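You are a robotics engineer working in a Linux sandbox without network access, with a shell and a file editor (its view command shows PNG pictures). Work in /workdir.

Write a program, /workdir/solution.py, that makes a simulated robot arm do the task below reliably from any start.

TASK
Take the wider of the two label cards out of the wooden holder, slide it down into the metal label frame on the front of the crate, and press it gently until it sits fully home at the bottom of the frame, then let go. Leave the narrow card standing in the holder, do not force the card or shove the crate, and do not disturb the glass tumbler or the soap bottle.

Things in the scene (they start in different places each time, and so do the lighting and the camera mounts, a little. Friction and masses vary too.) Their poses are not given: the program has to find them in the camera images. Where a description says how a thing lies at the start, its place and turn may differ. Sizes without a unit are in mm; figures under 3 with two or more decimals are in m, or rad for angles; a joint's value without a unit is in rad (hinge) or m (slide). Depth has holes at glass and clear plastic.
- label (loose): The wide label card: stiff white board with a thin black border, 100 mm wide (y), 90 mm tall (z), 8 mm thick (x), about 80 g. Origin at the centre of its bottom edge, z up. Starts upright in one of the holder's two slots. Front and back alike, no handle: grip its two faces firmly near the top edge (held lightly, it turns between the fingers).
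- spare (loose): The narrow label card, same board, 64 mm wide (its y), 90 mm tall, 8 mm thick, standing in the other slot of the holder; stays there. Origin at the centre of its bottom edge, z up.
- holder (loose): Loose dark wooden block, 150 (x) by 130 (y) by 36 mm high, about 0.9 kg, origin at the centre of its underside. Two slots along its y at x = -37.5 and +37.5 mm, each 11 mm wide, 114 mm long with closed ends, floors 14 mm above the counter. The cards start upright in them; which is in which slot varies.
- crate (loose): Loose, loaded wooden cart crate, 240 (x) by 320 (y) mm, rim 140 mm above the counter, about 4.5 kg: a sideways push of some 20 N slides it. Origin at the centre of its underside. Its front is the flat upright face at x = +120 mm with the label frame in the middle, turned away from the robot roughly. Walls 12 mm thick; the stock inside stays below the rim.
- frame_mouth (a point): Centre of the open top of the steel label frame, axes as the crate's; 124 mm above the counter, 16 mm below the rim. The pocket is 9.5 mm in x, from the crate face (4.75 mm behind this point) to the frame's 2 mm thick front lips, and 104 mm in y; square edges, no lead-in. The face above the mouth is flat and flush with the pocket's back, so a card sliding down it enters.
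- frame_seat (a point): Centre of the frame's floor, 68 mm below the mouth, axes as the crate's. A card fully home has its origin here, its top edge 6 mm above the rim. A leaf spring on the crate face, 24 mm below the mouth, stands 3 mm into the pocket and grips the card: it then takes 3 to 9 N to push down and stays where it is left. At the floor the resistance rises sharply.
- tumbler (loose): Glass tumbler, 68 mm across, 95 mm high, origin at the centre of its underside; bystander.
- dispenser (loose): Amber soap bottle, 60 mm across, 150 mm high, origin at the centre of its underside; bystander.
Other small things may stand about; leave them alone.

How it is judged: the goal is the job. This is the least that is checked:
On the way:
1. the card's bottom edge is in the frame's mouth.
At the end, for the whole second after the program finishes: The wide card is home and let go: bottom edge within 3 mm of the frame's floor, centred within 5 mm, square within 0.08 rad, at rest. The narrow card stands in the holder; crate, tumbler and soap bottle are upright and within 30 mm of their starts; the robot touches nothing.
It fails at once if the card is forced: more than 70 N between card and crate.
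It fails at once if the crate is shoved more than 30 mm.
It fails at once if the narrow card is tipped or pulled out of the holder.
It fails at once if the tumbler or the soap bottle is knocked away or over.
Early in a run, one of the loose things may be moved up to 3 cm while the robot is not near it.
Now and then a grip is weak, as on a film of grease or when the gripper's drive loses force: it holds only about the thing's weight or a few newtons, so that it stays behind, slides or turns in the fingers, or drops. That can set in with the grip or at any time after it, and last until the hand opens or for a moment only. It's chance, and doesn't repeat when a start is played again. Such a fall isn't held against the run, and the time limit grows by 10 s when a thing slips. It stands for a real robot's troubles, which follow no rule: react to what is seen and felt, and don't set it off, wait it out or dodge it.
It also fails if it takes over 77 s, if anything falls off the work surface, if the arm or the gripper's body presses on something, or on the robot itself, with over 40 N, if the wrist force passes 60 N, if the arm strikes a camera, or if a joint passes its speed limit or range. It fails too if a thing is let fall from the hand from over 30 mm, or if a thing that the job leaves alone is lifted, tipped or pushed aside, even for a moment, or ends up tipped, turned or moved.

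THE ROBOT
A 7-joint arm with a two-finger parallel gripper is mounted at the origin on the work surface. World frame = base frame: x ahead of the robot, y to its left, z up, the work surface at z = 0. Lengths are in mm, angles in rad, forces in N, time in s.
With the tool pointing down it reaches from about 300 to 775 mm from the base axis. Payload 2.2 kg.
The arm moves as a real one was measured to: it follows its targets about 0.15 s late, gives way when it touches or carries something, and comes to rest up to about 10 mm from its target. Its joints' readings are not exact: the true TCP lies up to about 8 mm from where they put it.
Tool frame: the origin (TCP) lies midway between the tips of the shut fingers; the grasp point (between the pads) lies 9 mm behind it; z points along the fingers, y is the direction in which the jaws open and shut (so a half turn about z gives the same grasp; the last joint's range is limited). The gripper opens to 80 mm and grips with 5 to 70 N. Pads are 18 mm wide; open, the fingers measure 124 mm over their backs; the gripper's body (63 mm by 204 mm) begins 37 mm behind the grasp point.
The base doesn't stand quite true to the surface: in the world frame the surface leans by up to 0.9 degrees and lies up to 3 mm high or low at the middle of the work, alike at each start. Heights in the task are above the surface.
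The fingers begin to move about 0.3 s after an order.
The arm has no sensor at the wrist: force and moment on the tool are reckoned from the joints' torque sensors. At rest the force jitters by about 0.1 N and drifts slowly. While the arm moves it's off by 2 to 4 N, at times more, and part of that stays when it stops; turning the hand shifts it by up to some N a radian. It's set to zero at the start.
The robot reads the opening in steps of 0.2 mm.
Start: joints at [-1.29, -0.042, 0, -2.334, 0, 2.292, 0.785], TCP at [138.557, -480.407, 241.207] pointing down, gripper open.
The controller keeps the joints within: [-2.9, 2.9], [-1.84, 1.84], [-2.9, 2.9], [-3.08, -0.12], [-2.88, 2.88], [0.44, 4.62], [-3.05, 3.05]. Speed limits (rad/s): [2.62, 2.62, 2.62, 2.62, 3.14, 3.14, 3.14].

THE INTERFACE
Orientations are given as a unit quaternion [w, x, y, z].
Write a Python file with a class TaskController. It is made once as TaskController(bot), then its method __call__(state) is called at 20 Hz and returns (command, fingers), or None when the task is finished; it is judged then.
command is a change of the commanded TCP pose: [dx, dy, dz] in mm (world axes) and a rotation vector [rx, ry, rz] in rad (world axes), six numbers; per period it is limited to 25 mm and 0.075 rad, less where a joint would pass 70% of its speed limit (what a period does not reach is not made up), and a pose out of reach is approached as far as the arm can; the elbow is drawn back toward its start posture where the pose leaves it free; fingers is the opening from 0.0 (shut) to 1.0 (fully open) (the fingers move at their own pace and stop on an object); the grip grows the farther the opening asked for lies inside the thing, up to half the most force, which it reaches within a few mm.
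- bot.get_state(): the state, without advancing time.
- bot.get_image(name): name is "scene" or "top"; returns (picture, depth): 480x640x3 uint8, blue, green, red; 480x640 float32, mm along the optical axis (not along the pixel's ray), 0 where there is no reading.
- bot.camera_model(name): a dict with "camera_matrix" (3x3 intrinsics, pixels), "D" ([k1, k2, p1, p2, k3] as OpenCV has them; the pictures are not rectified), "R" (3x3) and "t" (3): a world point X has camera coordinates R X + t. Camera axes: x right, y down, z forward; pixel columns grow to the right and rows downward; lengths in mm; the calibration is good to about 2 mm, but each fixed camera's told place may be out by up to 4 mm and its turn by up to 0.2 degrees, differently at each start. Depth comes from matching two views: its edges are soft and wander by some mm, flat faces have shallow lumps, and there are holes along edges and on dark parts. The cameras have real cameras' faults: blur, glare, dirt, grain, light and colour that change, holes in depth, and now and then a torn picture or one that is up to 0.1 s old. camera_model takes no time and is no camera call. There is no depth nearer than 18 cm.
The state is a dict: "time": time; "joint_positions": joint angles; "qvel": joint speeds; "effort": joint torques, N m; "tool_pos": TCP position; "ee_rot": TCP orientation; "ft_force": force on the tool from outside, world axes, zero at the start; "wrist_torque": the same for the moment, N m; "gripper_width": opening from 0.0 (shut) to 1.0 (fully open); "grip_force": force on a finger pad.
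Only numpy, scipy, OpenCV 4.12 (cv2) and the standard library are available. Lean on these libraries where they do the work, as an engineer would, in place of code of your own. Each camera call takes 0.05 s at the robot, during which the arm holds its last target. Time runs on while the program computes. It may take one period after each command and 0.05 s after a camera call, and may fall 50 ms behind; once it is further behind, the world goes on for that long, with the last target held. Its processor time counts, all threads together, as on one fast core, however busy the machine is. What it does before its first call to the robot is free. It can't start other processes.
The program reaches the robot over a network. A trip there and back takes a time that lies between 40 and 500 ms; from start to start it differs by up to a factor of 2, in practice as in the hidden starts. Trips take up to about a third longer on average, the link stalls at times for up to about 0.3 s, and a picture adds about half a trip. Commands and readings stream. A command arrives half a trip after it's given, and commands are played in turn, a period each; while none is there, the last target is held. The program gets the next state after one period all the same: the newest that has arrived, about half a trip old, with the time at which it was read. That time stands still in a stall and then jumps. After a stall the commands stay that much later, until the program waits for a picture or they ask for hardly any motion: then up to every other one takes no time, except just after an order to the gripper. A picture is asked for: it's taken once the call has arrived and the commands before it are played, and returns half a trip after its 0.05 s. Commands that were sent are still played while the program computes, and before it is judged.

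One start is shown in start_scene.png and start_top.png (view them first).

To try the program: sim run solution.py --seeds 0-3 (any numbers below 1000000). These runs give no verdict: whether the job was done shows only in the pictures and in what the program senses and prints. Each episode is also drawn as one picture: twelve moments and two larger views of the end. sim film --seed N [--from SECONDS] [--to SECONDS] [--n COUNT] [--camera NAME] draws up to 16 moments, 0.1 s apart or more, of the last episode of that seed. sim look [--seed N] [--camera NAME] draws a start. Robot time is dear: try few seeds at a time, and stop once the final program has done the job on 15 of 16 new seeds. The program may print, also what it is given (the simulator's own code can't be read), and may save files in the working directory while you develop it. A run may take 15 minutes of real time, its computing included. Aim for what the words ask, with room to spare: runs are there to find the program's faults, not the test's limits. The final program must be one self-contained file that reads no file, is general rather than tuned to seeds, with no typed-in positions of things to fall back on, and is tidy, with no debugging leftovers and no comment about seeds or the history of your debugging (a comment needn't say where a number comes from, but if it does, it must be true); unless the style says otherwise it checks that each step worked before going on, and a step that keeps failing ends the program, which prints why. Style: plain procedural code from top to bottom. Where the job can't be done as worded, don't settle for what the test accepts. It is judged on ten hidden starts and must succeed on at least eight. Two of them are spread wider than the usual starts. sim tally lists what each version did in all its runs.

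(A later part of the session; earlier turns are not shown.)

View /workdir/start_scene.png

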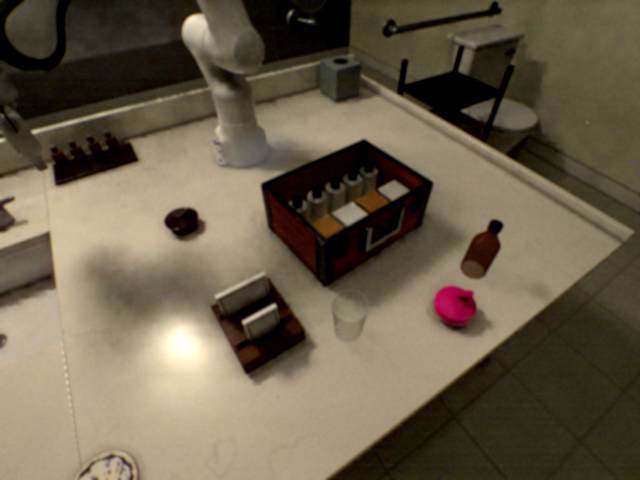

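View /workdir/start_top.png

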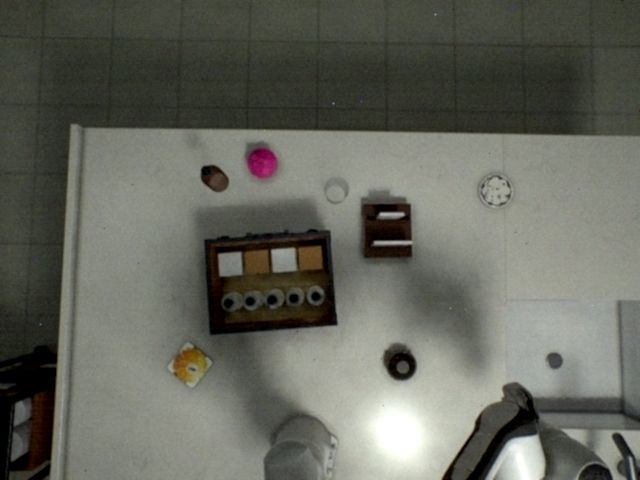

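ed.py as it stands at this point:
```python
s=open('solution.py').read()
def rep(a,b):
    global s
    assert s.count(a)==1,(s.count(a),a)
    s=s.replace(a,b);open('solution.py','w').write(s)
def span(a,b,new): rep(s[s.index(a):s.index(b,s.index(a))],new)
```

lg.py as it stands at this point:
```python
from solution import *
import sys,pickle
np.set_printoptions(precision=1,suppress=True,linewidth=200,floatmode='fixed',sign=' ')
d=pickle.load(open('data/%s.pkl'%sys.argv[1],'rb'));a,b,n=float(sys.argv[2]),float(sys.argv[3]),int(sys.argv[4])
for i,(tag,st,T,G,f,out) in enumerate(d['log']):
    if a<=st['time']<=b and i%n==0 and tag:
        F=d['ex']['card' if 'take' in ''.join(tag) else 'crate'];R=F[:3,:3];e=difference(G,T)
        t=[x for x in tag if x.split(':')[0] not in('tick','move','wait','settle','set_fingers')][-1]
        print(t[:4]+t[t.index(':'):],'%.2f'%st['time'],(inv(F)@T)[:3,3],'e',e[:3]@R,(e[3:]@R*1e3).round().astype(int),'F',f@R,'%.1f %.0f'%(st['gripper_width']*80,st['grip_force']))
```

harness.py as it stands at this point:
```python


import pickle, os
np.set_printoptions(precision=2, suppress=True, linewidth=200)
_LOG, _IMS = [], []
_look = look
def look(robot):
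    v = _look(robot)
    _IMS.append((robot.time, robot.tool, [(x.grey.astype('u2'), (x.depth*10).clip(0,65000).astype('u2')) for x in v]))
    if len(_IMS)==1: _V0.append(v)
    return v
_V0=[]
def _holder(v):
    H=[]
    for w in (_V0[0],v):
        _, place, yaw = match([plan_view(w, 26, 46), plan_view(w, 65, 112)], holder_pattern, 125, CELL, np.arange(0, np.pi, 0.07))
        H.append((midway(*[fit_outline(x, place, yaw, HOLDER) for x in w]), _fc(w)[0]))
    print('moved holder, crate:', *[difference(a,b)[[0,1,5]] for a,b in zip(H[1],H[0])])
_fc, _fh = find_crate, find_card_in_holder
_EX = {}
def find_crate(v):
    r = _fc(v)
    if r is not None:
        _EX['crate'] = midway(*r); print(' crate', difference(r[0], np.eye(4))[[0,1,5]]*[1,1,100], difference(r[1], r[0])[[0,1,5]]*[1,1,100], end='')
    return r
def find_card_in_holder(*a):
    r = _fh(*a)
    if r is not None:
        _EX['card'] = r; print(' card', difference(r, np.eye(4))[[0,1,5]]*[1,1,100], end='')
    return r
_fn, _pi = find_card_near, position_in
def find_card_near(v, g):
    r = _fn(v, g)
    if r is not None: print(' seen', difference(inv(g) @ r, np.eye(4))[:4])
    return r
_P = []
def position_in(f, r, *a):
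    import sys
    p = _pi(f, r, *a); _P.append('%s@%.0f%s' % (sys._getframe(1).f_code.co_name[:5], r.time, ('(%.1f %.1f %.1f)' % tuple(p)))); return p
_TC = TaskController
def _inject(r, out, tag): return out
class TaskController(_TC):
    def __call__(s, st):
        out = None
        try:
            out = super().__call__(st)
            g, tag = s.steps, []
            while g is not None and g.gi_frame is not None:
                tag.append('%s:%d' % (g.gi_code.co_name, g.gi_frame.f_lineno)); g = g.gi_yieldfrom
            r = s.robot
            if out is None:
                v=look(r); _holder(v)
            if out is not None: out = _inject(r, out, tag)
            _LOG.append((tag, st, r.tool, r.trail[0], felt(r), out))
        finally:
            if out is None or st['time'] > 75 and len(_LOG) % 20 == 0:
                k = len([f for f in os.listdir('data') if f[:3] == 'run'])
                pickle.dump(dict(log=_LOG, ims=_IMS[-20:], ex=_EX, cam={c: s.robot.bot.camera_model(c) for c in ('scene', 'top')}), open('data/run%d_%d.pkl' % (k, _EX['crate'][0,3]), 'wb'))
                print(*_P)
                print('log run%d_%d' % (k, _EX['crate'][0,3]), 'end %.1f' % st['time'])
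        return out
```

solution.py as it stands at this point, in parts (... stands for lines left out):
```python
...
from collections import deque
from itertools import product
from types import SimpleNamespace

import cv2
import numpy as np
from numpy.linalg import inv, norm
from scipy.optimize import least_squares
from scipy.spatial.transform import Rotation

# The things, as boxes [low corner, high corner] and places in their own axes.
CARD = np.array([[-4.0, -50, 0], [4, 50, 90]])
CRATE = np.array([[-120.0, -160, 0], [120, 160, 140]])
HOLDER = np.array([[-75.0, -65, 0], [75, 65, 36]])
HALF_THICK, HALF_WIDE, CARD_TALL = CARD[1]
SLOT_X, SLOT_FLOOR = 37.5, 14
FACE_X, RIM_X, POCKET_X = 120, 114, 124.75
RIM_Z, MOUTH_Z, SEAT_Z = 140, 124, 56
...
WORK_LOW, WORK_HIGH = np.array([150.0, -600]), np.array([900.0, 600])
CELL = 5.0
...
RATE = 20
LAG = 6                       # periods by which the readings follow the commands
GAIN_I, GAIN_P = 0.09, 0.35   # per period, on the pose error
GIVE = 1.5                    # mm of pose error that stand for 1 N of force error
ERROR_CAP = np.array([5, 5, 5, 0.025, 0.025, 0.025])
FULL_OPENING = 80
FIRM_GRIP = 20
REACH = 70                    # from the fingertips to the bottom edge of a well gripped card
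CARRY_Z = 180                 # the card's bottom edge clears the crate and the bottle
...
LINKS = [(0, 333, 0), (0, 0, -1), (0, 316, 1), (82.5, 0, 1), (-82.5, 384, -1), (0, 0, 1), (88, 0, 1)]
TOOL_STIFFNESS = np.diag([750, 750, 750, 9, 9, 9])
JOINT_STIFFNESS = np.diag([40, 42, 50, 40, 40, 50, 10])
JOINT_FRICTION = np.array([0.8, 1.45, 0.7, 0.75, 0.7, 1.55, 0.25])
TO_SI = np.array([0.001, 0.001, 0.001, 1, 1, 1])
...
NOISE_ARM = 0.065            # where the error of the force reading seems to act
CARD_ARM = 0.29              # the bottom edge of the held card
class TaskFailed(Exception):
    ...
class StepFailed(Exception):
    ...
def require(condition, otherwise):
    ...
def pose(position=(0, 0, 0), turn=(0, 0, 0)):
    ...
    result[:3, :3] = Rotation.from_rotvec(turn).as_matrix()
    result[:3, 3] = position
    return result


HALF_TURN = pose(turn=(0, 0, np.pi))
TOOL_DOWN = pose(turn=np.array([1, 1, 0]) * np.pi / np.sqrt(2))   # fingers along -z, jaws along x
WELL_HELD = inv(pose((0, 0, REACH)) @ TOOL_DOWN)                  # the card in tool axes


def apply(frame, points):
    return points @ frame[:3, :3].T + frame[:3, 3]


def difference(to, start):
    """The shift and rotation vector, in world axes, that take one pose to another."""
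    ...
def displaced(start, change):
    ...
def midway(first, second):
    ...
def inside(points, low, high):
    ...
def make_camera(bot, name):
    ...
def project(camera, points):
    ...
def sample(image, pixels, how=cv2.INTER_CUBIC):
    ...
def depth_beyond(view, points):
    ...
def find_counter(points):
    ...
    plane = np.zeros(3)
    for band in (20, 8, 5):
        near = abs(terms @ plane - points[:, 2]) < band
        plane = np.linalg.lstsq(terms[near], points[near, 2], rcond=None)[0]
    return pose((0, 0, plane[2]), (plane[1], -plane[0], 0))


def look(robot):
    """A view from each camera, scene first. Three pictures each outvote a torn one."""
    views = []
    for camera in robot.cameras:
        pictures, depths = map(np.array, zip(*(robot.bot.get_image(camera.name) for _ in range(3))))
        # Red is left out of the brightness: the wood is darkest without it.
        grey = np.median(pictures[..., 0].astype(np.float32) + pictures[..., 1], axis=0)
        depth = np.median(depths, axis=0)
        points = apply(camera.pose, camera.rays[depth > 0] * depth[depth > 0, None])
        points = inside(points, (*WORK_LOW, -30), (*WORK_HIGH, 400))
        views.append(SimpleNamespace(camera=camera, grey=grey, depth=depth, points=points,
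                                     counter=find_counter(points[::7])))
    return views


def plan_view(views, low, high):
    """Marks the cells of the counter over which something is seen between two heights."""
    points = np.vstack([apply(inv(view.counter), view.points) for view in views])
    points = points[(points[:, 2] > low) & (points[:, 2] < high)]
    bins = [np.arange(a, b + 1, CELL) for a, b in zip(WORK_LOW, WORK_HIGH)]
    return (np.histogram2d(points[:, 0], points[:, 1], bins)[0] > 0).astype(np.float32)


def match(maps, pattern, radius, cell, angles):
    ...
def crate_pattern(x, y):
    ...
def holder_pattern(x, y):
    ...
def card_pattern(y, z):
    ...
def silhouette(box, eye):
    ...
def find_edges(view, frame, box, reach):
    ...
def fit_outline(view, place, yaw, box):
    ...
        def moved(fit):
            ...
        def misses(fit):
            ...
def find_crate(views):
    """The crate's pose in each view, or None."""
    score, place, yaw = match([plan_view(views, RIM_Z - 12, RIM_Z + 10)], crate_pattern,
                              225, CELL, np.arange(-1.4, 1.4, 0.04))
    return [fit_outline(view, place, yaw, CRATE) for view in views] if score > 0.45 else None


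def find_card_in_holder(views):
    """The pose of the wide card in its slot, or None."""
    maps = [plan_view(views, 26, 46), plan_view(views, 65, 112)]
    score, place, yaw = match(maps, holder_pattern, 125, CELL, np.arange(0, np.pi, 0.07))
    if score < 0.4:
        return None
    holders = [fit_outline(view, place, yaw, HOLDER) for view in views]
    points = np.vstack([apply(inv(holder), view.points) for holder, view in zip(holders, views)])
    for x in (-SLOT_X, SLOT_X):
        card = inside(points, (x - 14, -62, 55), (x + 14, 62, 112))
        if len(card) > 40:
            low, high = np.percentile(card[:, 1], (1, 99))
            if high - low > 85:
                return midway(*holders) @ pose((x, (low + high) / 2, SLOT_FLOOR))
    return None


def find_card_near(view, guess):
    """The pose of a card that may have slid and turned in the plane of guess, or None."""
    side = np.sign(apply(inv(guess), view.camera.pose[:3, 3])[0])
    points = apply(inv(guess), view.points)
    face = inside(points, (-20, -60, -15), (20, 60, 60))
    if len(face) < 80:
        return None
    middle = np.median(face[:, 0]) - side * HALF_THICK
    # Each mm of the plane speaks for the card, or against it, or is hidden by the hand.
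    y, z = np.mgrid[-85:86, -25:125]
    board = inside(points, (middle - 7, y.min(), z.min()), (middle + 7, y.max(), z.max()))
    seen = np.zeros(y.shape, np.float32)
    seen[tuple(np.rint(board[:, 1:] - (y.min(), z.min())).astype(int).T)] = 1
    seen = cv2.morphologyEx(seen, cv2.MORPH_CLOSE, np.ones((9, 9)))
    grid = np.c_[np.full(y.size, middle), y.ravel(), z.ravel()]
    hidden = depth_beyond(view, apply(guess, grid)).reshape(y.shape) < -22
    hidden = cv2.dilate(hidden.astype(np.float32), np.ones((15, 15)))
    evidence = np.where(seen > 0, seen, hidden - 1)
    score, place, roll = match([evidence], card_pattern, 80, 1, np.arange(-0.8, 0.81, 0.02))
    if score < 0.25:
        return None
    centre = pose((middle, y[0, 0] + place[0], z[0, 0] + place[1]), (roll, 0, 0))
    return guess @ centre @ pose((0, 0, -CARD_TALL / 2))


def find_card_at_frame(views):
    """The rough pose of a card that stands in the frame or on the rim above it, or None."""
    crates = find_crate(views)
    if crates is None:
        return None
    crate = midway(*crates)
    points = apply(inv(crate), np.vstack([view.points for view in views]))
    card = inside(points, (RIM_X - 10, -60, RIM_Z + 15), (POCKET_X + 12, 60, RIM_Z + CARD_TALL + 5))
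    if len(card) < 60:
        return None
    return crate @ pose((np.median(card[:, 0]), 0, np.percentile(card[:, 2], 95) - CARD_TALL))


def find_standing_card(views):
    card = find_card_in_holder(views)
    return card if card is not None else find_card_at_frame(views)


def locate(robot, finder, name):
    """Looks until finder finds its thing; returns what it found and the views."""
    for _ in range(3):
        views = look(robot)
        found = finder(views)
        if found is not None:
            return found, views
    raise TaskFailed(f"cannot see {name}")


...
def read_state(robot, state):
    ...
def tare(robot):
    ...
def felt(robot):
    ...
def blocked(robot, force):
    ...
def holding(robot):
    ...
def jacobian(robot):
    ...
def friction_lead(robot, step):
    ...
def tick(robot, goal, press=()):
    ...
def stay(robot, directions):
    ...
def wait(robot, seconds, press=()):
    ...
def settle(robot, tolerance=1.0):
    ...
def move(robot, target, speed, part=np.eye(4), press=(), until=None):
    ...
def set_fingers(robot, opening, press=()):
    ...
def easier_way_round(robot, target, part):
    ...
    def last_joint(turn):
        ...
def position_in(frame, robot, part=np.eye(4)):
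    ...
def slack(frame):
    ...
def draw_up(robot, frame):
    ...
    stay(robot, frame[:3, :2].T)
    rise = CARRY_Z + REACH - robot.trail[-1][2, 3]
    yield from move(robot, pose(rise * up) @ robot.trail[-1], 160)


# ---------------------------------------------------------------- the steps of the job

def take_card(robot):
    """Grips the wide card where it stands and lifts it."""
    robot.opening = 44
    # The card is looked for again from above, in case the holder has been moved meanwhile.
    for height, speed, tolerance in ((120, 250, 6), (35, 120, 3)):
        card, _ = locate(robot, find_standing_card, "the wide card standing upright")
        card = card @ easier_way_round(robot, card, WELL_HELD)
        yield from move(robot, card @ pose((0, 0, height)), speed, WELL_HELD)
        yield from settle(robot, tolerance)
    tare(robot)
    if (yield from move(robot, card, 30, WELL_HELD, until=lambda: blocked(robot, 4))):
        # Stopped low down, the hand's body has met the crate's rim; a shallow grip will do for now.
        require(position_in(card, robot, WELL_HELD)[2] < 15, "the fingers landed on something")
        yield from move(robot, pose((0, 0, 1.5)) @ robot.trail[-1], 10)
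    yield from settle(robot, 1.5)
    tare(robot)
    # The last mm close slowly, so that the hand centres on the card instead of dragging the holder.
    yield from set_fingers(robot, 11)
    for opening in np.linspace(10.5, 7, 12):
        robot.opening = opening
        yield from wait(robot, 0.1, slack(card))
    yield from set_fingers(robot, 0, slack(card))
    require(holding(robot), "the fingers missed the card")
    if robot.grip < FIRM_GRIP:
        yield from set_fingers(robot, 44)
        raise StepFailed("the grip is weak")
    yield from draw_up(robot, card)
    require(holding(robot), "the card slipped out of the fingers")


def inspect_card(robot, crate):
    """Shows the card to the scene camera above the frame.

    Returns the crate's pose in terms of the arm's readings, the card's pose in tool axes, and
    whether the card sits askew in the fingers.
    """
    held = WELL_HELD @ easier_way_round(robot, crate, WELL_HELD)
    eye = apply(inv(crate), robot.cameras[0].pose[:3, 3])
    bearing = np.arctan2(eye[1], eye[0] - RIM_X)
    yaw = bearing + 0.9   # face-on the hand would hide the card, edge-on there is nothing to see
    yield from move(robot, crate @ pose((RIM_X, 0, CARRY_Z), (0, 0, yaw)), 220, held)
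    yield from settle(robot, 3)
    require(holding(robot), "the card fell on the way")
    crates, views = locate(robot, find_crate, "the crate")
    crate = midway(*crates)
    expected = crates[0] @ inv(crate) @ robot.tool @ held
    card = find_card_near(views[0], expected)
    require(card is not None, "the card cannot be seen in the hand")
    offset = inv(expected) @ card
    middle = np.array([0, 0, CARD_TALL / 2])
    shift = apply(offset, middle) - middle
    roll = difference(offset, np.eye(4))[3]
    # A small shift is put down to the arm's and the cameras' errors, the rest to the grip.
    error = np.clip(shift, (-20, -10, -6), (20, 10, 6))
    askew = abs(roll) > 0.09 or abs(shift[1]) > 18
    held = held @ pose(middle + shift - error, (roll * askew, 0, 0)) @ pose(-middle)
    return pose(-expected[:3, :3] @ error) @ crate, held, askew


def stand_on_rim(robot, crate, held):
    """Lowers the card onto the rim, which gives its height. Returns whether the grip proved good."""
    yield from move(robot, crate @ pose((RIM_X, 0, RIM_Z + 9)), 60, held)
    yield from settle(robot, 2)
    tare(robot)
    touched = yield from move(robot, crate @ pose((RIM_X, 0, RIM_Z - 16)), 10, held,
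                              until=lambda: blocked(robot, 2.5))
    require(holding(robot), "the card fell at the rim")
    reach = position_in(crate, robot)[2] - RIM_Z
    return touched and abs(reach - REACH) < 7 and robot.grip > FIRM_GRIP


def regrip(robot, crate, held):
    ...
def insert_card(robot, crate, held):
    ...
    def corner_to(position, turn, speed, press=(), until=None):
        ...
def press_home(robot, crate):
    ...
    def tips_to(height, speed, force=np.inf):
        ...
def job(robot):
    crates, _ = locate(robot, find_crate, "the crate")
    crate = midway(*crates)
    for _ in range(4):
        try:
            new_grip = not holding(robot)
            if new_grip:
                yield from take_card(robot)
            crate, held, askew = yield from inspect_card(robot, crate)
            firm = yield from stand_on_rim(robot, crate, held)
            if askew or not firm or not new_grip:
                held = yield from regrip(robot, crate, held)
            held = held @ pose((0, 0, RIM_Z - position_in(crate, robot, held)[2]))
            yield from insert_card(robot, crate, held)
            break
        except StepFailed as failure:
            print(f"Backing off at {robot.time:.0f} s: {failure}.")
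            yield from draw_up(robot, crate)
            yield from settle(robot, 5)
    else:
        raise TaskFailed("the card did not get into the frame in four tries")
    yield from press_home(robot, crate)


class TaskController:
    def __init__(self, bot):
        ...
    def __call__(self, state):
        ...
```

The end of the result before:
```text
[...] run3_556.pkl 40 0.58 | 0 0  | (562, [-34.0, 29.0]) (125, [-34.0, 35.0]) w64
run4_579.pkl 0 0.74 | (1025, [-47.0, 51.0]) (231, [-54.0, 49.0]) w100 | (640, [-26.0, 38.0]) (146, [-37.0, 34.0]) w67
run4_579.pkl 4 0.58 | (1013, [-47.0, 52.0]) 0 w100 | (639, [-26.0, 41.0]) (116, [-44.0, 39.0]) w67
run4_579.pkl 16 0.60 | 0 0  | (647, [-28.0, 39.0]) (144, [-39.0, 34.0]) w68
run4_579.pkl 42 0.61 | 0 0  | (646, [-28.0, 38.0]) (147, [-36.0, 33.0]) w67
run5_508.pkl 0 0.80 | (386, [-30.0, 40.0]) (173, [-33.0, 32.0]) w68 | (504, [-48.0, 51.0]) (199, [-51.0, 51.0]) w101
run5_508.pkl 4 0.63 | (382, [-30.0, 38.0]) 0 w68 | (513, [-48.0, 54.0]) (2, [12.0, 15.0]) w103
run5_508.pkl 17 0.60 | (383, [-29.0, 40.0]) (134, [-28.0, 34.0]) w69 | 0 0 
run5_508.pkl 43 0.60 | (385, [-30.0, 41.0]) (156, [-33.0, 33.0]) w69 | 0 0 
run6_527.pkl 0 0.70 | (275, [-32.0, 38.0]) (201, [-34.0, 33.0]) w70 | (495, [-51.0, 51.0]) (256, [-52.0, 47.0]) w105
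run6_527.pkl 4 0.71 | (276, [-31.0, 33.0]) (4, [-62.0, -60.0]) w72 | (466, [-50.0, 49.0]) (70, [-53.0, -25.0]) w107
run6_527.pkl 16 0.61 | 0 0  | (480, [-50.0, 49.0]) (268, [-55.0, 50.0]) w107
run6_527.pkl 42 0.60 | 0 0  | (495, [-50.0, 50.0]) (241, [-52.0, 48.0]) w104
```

```bash
cd /workdir; python3 - <<'E'
from ed import *
span("def find_card_in_holder","def find_card_near",'''def cards_in_holder(views):
    """The pose and apparent width of each card in the holder; x points away from the other slot."""
    maps = [plan_view(views, 26, 46), plan_view(views, 65, 112)]
    score, place, yaw = match(maps, holder_pattern, 125, CELL, np.arange(0, np.pi, 0.07))
    if score < 0.35:
        return []
    holders = [fit_outline(view, place, yaw, HOLDER) for view in views]
    points = np.vstack([apply(inv(holder), view.points) for holder, view in zip(holders, views)])
    cards = []
    for turn in (np.eye(4), HALF_TURN):
        y = inside(apply(turn, points), (SLOT_X - 14, -60, 55), (SLOT_X + 14, 60, 112))[:, 1]
        if len(y) > 100:
            slot = pose((SLOT_X, np.percentile(y, (3, 97)).mean(), SLOT_FLOOR))
            cards.append((midway(*holders) @ turn @ slot, y.std() * np.sqrt(12)))
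    return cards


def find_wide_side(views):
    """The direction from the holder's middle to the wide card, or None if that is not clear."""
    cards = sorted(cards_in_holder(views), key=lambda card: card[1])
    if len(cards) < 2:
        return None
    (_, narrow), (card, wide) = cards
    return card[:3, 0] if wide - narrow > 12 else None


def card_plane(view, guess):
    """How far along the x axis of guess the middle of a card lies, or None."""
    x = inside(apply(inv(guess), view.points), (-20, -60, 10), (20, 60, 60))[:, 0]
    if len(x) < 20:
        return None
    # The points on the near face, as against those on the near edge, lie off the middle.
    eye = apply(inv(guess), view.camera.pose[:3, 3])
    face, edge = eye[0] * HALF_WIDE, eye[1] * HALF_THICK
    return trim_mean(x, 0.2) - HALF_THICK * face / (abs(face) + abs(edge))


''')
rep("import Rotation\n","import Rotation\nfrom scipy.stats import trim_mean\n")
span("    side = np.sign(apply(inv(guess)","    # Each mm",'''    middle = card_plane(view, guess)
    if middle is None:
        return None
    points = apply(inv(guess), view.points)
''')
span("def find_standing_card","def locate",'''def find_wide_card(views, wide_side):
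    """The pose of the wide card, in its slot or else at the frame, or None."""
    for card, _ in cards_in_holder(views):
        if card[:3, 0] @ wide_side > 0.7:
            return card
    return find_card_at_frame(views)


''')
rep("def take_card(robot)","def take_card(robot, wide_side)")
rep("from take_card(robot)","from take_card(robot, wide_side)")
rep('find_standing_card, "the wide card standing upright")','''lambda views: find_wide_card(views, wide_side),
                         "the wide card standing upright")''')
rep('''    crate = midway(*crates)
    for _ in range(4)''','''    crate = midway(*crates)
    wide_side, _ = locate(robot, find_wide_side, "which of the two cards is the wider")
    for _ in range(4)''')
span("def look(robot)","def plan_view",'''def take_view(robot, camera):
    """Brightness, depth, world points and the counter. Three pictures outvote a torn one."""
    pictures, depths = map(np.array, zip(*(robot.bot.get_image(camera.name) for _ in range(3))))
    # Red is left out of the brightness: the wood is darkest without it.
    grey = np.median(pictures[..., 0].astype(np.float32) + pictures[..., 1], axis=0)
    depth = np.median(depths, axis=0)
    points = apply(camera.pose, camera.rays[depth > 0] * depth[depth > 0, None])
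    points = inside(points, (*WORK_LOW, -30), (*WORK_HIGH, 400))
    return SimpleNamespace(camera=camera, grey=grey, depth=depth, points=points,
                           counter=find_counter(points[::7]))


''')
rep("        views = look(robot)\n","        views = [take_view(robot, camera) for camera in robot.cameras]\n")
rep("returns what it found and the views.","returns that and the views, the scene camera's first.")
rep('''    expected = crates[0] @ inv(crate) @ robot.tool @ held
    card =''','''    expected = crates[0] @ inv(crate) @ robot.tool @ held
    card =''')
rep('''    return pose(-expected[:3, :3] @ error) @ crate, held, askew
''','''    crate = pose(-expected[:3, :3] @ error) @ crate

    # Turned square to the crate, the card is looked at once more, to centre it on the narrow rim.
    yield from move(robot, crate @ OVER_RIM, 70, held)
    yield from settle(robot, 3)
    miss = card_plane(take_view(robot, robot.cameras[0]), crates[0] @ inv(crate) @ robot.tool @ held)
    return crate @ pose((-np.clip(miss or 0, -6, 6), 0, 0)), held, askew
''')
rep("crate @ pose((RIM_X, 0, RIM_Z + 9)), 60, held","crate @ OVER_RIM, 20, held")
rep("# the card in tool axes\n","# the card in tool axes\nOVER_RIM = pose((RIM_X, 0, RIM_Z + 9))                            # the card in the crate's axes\n")
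rep("Shows the card to the scene camera above the frame.","Shows the card to the scene camera and brings it over the rim above the frame.")
h=open('harness.py').read()
a=h.index("_look = look");b=h.index("_V0=[]")
h=h[:a]+'''_tv = take_view
_pend = []
def look(robot): return [take_view(robot, c) for c in robot.cameras]
def take_view(robot, c):
    x = _tv(robot, c)
    if c.name == 'scene': _pend[:] = [x]
    else:
        v = [_pend[0], x]
        _IMS.append((robot.time, robot.tool, [(x.grey.astype('u2'), (x.depth*10).clip(0,65000).astype('u2')) for x in v]))
        if len(_IMS)==1: _V0.append(v)
    return x
'''+h[b:].replace("find_card_in_holder","find_wide_card")
open('harness.py','w').write(h)
E
cat solution.py harness.py > dev.py; sim run dev.py --seeds 5-8
```

```text
seed 5: ran (44.92 s, 2.38 s of it while the program computed)
  peaks (forces smoothed over 0.04 s; joint_speed as a share of its limit): {'wrist_N': 14.41, 'joint_speed': 0.21}
  printed:
     crate [421.97 228.71  -7.97] [ 1.42  1.85 -0.35] card [ 446.49 -385.39 -224.82] card [ 446.06 -385.35 -225.18] crate [421.95 229.01  -7.83] [ 1.09  1.99 -0.42] seen [-7.43  7.    1.    0.  ]
    The card is home: its top edge is 5.9 mm above the rim.
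    moved holder, crate: [ 0.16  0.63 -0.  ] [0.23 0.34 0.  ]
    stand@21(113.6 -0.1 212.0) job@21(113.6 -0.2 142.0) inser@25(121.8 -40.8 132.1) inser@28(122.1 -52.0 117.0) inser@31(121.3 -0.0 109.1) inser@33(124.6 2.7 84.2) press@33(124.7 2.8 156.1) press@35(124.6 3.2 144.9) press@41(124.5 3.7 150.8)
    log run9_422 end 41.9
seed 6: ran (47.03 s, 2.6 s of it while the program computed)
  peaks (forces smoothed over 0.04 s; joint_speed as a share of its limit): {'wrist_N': 18.3, 'joint_speed': 0.26}
  printed:
     crate [423.82 194.35  10.69] [-1.82 -2.92  0.13] card [ 572.54 -323.44 -125.22] card [ 573.22 -324.31 -125.12] crate [423.81 194.13  10.56] [-1.53 -2.86  0.28] seen [-8.15 -1.    0.    0.  ]
    The card is home: its top edge is 5.9 mm above the rim.
    moved holder, crate: [ 0.24 -0.33 -0.  ] [ 0.13 -0.51 -0.  ]
    stand@23(113.7 -0.1 211.3) job@23(113.7 -0.2 141.3) inser@27(122.0 -41.0 132.2) inser@30(122.3 -52.6 117.2) inser@33(122.2 -0.6 109.8) inser@35(125.1 1.6 83.8) press@35(125.4 2.0 155.1) press@37(125.2 2.7 144.5) press@43(125.4 2.3 150.4)
    log run8_423 end 44.0
seed 7: ran (46.38 s, 2.62 s of it while the program computed)
  peaks (forces smoothed over 0.04 s; joint_speed as a share of its limit): {'wrist_N': 15.95, 'joint_speed': 0.3}
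  printed:
     crate [528.32  84.91 -52.12] [-0.84 -2.63  0.13] card [ 487.81 -248.85  181.49] card [ 489.55 -249.19  182.4 ] crate [528.3   84.66 -52.  ] [-0.73 -2.24 -0.04] seen [-6.08  2.    1.    0.  ]
    The card is home: its top edge is 5.9 mm above the rim.
    moved holder, crate: [-0.12  0.49  0.  ] [-0.06 -0.05  0.  ]
    stand@21(113.8 0.2 211.9) job@21(113.8 0.1 141.9) inser@26(121.5 -41.2 132.0) inser@30(122.2 -53.4 117.5) inser@32(121.7 -1.3 109.2) inser@35(125.1 0.7 83.3) press@35(125.0 1.1 155.2) press@37(124.8 1.4 144.3) press@42(125.2 0.7 150.2)
    log run7_527 end 43.2
seed 8: ran (47.7 s, 2.4 s of it while the program computed)
  peaks (forces smoothed over 0.04 s; joint_speed as a share of its limit): {'wrist_N': 16.62, 'joint_speed': 0.3}
  printed:
     crate [482.83 265.6  -10.43] [-2.69 -1.32 -0.05] card [ 498.26 -461.44 -134.52] card [ 497.58 -456.72 -134.46] crate [482.85 265.8  -10.31] [-2.57 -2.06 -0.11] seen [-5.65 -3.   -2.    0.  ]
    The card is home: its top edge is 5.9 mm above the rim.
    moved holder, crate: [-0.27  1.46  0.  ] [-0.    0.05 -0.  ]
    stand@23(113.8 -0.1 209.5) job@23(113.8 -0.2 139.5) inser@28(121.0 -41.0 132.0) inser@31(121.5 -51.4 117.5) inser@33(121.3 0.5 109.9) inser@36(124.2 1.2 82.6) press@36(124.1 1.7 152.2) press@38(124.1 1.6 142.6) press@44(124.2 1.4 148.5)
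    log run10_481 end 44.7
seed 5 drawn, picture: /workdir/pics/film_21_5.png
seed 6 drawn, picture: /workdir/pics/film_21_6.png
seed 7 drawn, picture: /workdir/pics/film_21_7.png
seed 8 drawn, picture: /workdir/pics/film_21_8.png
4 run
```

```bash
cd /workdir; python3 - <<'E'
import pickle
for r in('run8_423','run10_481'):
  d=pickle.load(open('data/%s.pkl'%r,'rb'))
  L=[l for l in d['log'] if l[5] is not None and 'take_card' in ''.join(l[0]) and l[5][1]<.135][:44:2]
  print(' | '.join('%.1f %.1f %.1fN f%.1f'%(o[1]*80,st['gripper_width']*80,st['grip_force'],f@d['ex']['card'][:3,0]) for tag,st,T,G,f,o in L))
E
python3 lg.py run10_481 27 45 5
```

View /workdir/pics/film_21_8.png

```text
10.5 11.1 0.0N f0.1 | 10.2 11.1 0.0N f0.1 | 9.9 11.1 0.0N f0.1 | 9.5 11.1 0.0N f0.1 | 9.2 10.9 0.0N f0.1 | 8.9 10.4 0.0N f0.1 | 8.6 10.2 0.0N f0.0 | 8.3 10.0 0.0N f0.0 | 8.0 9.7 0.0N f0.0 | 7.6 9.3 0.3N f0.1 | 7.3 9.0 2.1N f0.6 | 7.0 8.8 4.1N f0.7 | 0.0 8.5 6.8N f0.6 | 0.0 8.3 10.3N f0.9 | 0.0 8.1 15.8N f1.2 | 0.0 8.0 22.9N f1.6 | 0.0 7.8 29.5N f0.8 | 0.0 7.6 34.0N f-0.7 | 0.0 7.6 34.5N f-1.3 | 0.0 7.6 34.5N f-0.4 | 0.0 7.6 34.5N f-0.4 | 0.0 7.6 34.5N f0.4
10.5 11.1 0.5N f0.9 | 10.2 11.1 0.5N f0.9 | 9.9 11.1 0.5N f0.9 | 9.5 11.1 0.5N f0.8 | 9.2 10.7 0.6N f0.8 | 8.9 10.4 2.6N f1.0 | 8.6 10.0 3.9N f0.8 | 8.3 9.9 5.8N f0.9 | 8.0 9.5 7.5N f0.9 | 7.6 9.3 9.3N f1.0 | 7.3 9.0 11.5N f1.3 | 7.0 9.0 11.2N f1.7 | 0.0 9.0 11.2N f1.7 | 0.0 8.3 20.7N f2.3 | 0.0 8.1 25.7N f2.2 | 0.0 8.0 23.0N f1.5 | 0.0 7.8 22.2N f1.8 | 0.0 7.8 28.6N f1.8 | 0.0 7.6 34.2N f1.2 | 0.0 7.6 34.2N f1.1 | 0.0 7.6 34.2N f0.8 | 0.0 7.6 34.2N f0.6
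inse:616 27.12 [ 132.2    1.4  209.8] e [-1.4  0.7 -0.0] [ 0 -2  2] F [ 0.0 -0.0 -0.4] 7.6 35
inse:616 27.37 [ 129.6    1.6  209.9] e [-1.1  0.5 -0.1] [-1  0  2] F [ 0.6 -0.2 -0.3] 7.6 35
inse:619 27.61 [ 128.8    1.8  209.9] e [ 0.5 -0.1 -0.0] [-2  5  1] F [ 1.5 -0.4 -0.7] 7.6 35
inse:623 27.88 [ 127.8    1.8  210.0] e [ 0.3 -0.1 -0.1] [-2  7  1] F [ 2.6 -0.4 -0.9] 7.6 35
inse:623 28.12 [ 127.7    1.8  210.0] e [ 0.4 -0.1 -1.9] [-2  7  1] F [ 2.7 -0.2 -0.2] 7.6 35
inse:623 28.38 [ 127.6    1.8  209.3] e [ 0.6  0.1 -4.2] [-2  6  1] F [ 3.0  0.1  1.4] 7.6 35
inse:623 28.62 [ 127.7    1.7  204.6] e [ 0.6  0.2 -2.6] [-1  3  0] F [ 3.0 -0.2  1.9] 7.6 35
inse:623 28.83 [ 128.0    1.7  199.9] e [ 0.4  0.3 -0.9] [ 0  1 -1] F [ 2.9  0.1  1.0] 7.6 35
inse:625 29.12 [ 128.3    1.7  196.2] e [ 0.2  0.4 -0.2] [ 1  0  0] F [ 2.5  0.1  0.9] 7.6 35
inse:626 29.37 [ 128.4    1.7  194.0] e [ 0.0  0.4  0.8] [ 1 -1  0] F [ 2.8  0.4  0.1] 7.6 35
inse:626 29.62 [ 128.6    1.8  193.7] e [-0.2 -0.5  1.1] [ 1 -1  0] F [ 2.4  0.1  0.2] 7.6 35
inse:626 29.88 [ 129.6    0.1  193.8] e [-1.2 -0.8  1.0] [ 1  0  1] F [ 0.9  0.5 -0.1] 7.6 35
inse:626 30.12 [130.5  -1.5 193.7] e [-2.0 -1.2  1.0] [ 1  0  4] F [-0.1 -0.1  0.7] 7.6 35
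inse:626 30.38 [130.2  -3.1 192.8] e [-1.8 -1.6  2.0] [ 2 -2  1] F [-0.2 -0.3  0.2] 7.6 35
inse:626 30.62 [129.6  -5.4 193.6] e [-1.1 -1.2  1.1] [ 2 -1 -2] F [ 0.7  0.2 -0.6] 7.6 35
inse:626 30.87 [129.0  -8.0 195.2] e [-0.6 -0.7 -0.4] [ 2  0 -3] F [ 1.7  1.5 -1.5] 7.6 35
inse:632 31.12 [128.9  -8.4 195.4] e [-0.0  0.2 -0.1] [-1  1 -3] F [ 1.8  2.5 -1.2] 7.6 35
inse:633 31.38 [129.0  -9.1 195.6] e [-0.9  0.9 -0.6] [-3  0  9] F [ 1.6  3.3 -0.8] 7.6 35
inse:634 31.62 [128.4  -8.6 195.5] e [ 0.0  0.0 -0.7] [-3  1  6] F [ 1.7  1.7  0.2] 7.6 35
inse:634 31.87 [128.3  -8.4 195.5] e [ 0.1 -0.1 -1.2] [-3  1  2] F [ 1.9  1.2 -0.3] 7.6 35
inse:634 32.12 [128.0  -8.6 195.1] e [ 0.2  0.4 -3.3] [-3  1  2] F [ 2.6  2.0  1.2] 7.6 35
inse:634 32.38 [127.9  -8.3 193.3] e [ 0.2  0.6 -4.0] [-3  1  2] F [ 2.7  2.0  2.1] 7.6 35
inse:634 32.62 [127.9  -7.3 188.1] e [ 0.0 -0.1 -1.3] [-3  1  1] F [ 3.3  2.1  0.7] 7.6 35
inse:634 32.87 [128.0  -6.7 184.3] e [-0.3 -0.3 -0.0] [-2  0  1] F [ 2.7  2.1  1.4] 7.6 35
inse:635 33.12 [128.0  -6.3 182.4] e [-0.5 -0.2 -0.7] [-1  0  0] F [ 2.6  1.7  2.0] 7.6 35
inse:635 33.38 [128.1  -5.9 180.8] e [-0.7 -0.4 -1.0] [ 0  2 -2] F [ 2.5  1.8  3.0] 7.6 35
inse:642 33.62 [128.5  -5.6 180.2] e [-0.4 -0.2 -0.4] [ 2  3 -4] F [ 1.9  1.7  2.7] 7.6 35
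inse:642 33.88 [129.6  -4.0 178.8] e [-1.9  0.2  0.5] [-16 -11  -9] F [ 0.5 -0.4  2.2] 7.6 35
inse:642 34.12 [129.8  -1.6 177.3] e [-2.5 -0.2  1.2] [-14 -17  -7] F [ 0.8 -0.3  1.4] 7.6 35
inse:642 34.37 [ 129.5    0.5  176.4] e [-2.6 -0.3  1.5] [-11 -11  -3] F [ 0.9 -0.1  1.0] 7.6 35
inse:642 34.62 [ 129.1    2.8  176.1] e [-2.7 -0.6  1.1] [-8 -6 -1] F [ 0.7  0.6 -0.5] 7.6 35
inse:642 34.87 [ 128.9    4.7  176.0] e [-2.8 -0.9 -0.5] [-3 -4 -2] F [ 0.2  0.8  0.2] 7.6 35
inse:642 35.12 [ 128.6    5.6  174.7] e [-2.5 -1.8 -4.2] [ 11   1   2] F [-0.1  0.7  2.9] 7.6 35
inse:642 35.38 [ 128.7    5.3  169.1] e [-2.7 -1.5 -3.6] [ 12   0   3] F [-0.1  0.9  2.4] 7.6 35
inse:642 35.62 [ 128.8    5.3  161.0] e [-2.7 -1.5 -0.5] [ 12   0   3] F [-0.3  1.0  1.8] 7.6 35
inse:645 35.87 [ 128.8    5.3  156.1] e [-2.7 -1.4 -0.5] [ 11   2   2] F [-0.8  0.5  2.6] 7.6 35
pres:661 36.12 [ 128.8    5.0  154.1] e [ 0.0  0.0  0.1] [ 6  1  1] F [-0.8  0.3  2.2] 7.6 35
pres:661 36.38 [ 128.9    4.9  153.9] e [-0.0  0.1  0.3] [ 2 -1  1] F [-0.7  0.1  1.9] 7.6 35
pres:661 36.62 [ 128.8    4.9  153.8] e [ 0.0  0.2  0.4] [ 2  0  1] F [-0.5  0.5  0.5] 10.4 0
pres:663 36.88 [ 128.7    4.9  153.2] e [ 0.1  0.2  1.0] [ 1  1  1] F [-0.1 -0.1  0.4] 15.9 0
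pres:663 37.12 [ 128.6    4.8  152.8] e [ 0.2  0.3 -1.1] [ 1  0  1] F [-0.1 -0.1  0.7] 16.1 0
pres:663 37.38 [ 128.3    4.6  149.7] e [ 0.5  0.4 -0.9] [ 2 -1  1] F [ 0.1  0.2 -0.4] 16.1 0
pres:663 37.62 [ 128.6    4.8  146.1] e [ 0.2  0.3 -0.3] [ 2 -1  1] F [ 0.2  0.5 -0.4] 16.1 0
pres:663 37.87 [ 128.9    4.9  144.7] e [-0.0  0.1 -1.8] [ 1  0  1] F [-0.4 -0.3  2.4] 16.1 1
pres:667 38.12 [ 128.8    4.9  144.6] e [ 0.0  0.0  0.0] [ 1  0  0] F [-0.8 -0.3  4.8] 16.1 3
pres:667 38.37 [ 128.8    4.9  144.4] e [ 0.0  0.1  2.7] [ 1  0  0] F [-1.8 -0.7  9.1] 16.1 5
pres:668 38.62 [ 129.1    5.1  144.9] e [-0.3 -0.0  8.4] [ 0  1  0] F [ 0.3 -0.1  0.3] 18.2 0
pres:668 38.88 [ 132.1    6.7  150.1] e [-3.2 -1.6 20.1] [-2  6  0] F [ 0.3  0.1 -0.9] 35.6 0
pres:669 39.12 [ 134.4    8.3  179.4] e [-5.5 -3.3 25.8] [-6  8  1] F [ 0.3  0.1 -0.4] 36.0 0
pres:669 39.37 [ 132.4    7.1  211.8] e [-3.6 -2.0  2.8] [-8  6  2] F [ 0.5  0.1  1.0] 36.0 0
pres:669 39.62 [ 129.3    5.4  213.3] e [-0.4 -0.4  1.3] [-2 -5  2] F [ 0.3  0.4 -1.0] 33.9 0
pres:669 39.80 [ 128.5    5.0  212.4] e [ 0.4  0.1  2.2] [ 0 -8  2] F [ 0.4  0.4 -0.7] 17.1 0
pres:672 40.12 [ 128.0    5.5  213.0] e [ 0.8 -0.5  1.6] [-1 -7  1] F [-0.3 -0.0  0.2] 0.5 0
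pres:672 40.38 [ 126.6    5.5  209.9] e [ 2.3 -0.5 -1.4] [-1 -6  0] F [-0.2 -0.2  0.6] 0.5 0
pres:672 40.62 [ 125.6    4.9  202.6] e [ 3.3  0.2 -1.7] [-2 -3  0] F [-0.3 -0.2  0.6] 0.5 0
pres:672 40.88 [ 127.0    5.0  194.7] e [ 1.8  0.1 -1.3] [ 0  0 -3] F [-0.6 -0.7  1.2] 0.5 0
pres:672 41.12 [ 128.1    5.1  187.0] e [ 0.7 -0.0 -1.1] [ 0  0 -2] F [-0.2 -0.5  0.8] 0.5 0
pres:672 41.37 [ 129.0    4.7  180.1] e [-0.1  0.4 -1.8] [ 1  0 -1] F [ 0.1  0.2 -0.9] 0.5 0
pres:672 41.62 [ 129.0    4.9  174.3] e [-0.2  0.2 -3.6] [ 0  0 -1] F [-0.3 -0.2  1.9] 0.5 1
pres:673 41.88 [ 129.0    5.1  166.7] e [-0.1 -0.1 -3.6] [-1  2 -2] F [ 0.1 -0.2  1.9] 0.5 1
pres:673 42.12 [ 129.0    5.4  157.3] e [-0.2 -0.3  0.3] [ 0  1 -2] F [-0.4 -0.5  3.1] 0.5 1
pres:673 42.38 [ 129.0    5.5  155.1] e [-0.2 -0.4  0.0] [ 0  0 -1] F [-0.4 -0.2  2.8] 0.5 1
pres:673 42.62 [ 129.0    5.4  154.6] e [-0.2 -0.3 -2.0] [ 0  1  0] F [-0.3  0.0  2.7] 0.5 1
pres:673 42.77 [ 129.0    5.2  152.7] e [-0.2 -0.2 -2.6] [ 0  1  0] F [-0.4 -0.5  3.2] 0.5 1
pres:673 43.12 [ 129.0    4.9  150.8] e [-0.2  0.2 -2.7] [ 0  1  0] F [-1.3 -0.9  6.5] 0.5 3
pres:673 43.37 [ 129.0    4.8  150.7] e [-0.2  0.3 -4.5] [ 0  1  1] F [-1.3 -1.0  7.9] 0.5 4
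pres:677 43.62 [ 129.0    4.7  150.5] e [ 0.0  0.0  0.0] [ 0  1  1] F [-2.2 -1.6 12.3] 0.5 6
pres:677 43.87 [ 128.9    4.7  150.3] e [ 0.0  0.0  1.4] [ 0  2  1] F [-3.0 -2.0 17.1] 0.5 8
pres:677 44.12 [ 129.7    5.2  152.1] e [-0.8 -0.3 31.5] [ 0  2  1] F [-0.4 -0.7 -0.7] 0.5 0
pres:678 44.37 [ 135.0    8.0  186.9] e [-6.1 -3.0 37.8] [-3  8  1] F [ 0.2 -0.1 -0.6] 0.5 0
pres:678 44.62 [ 131.8    6.1  224.8] e [-2.9 -1.0  9.8] [-1  6  1] F [-0.3 -0.0  0.9] 0.5 0
```

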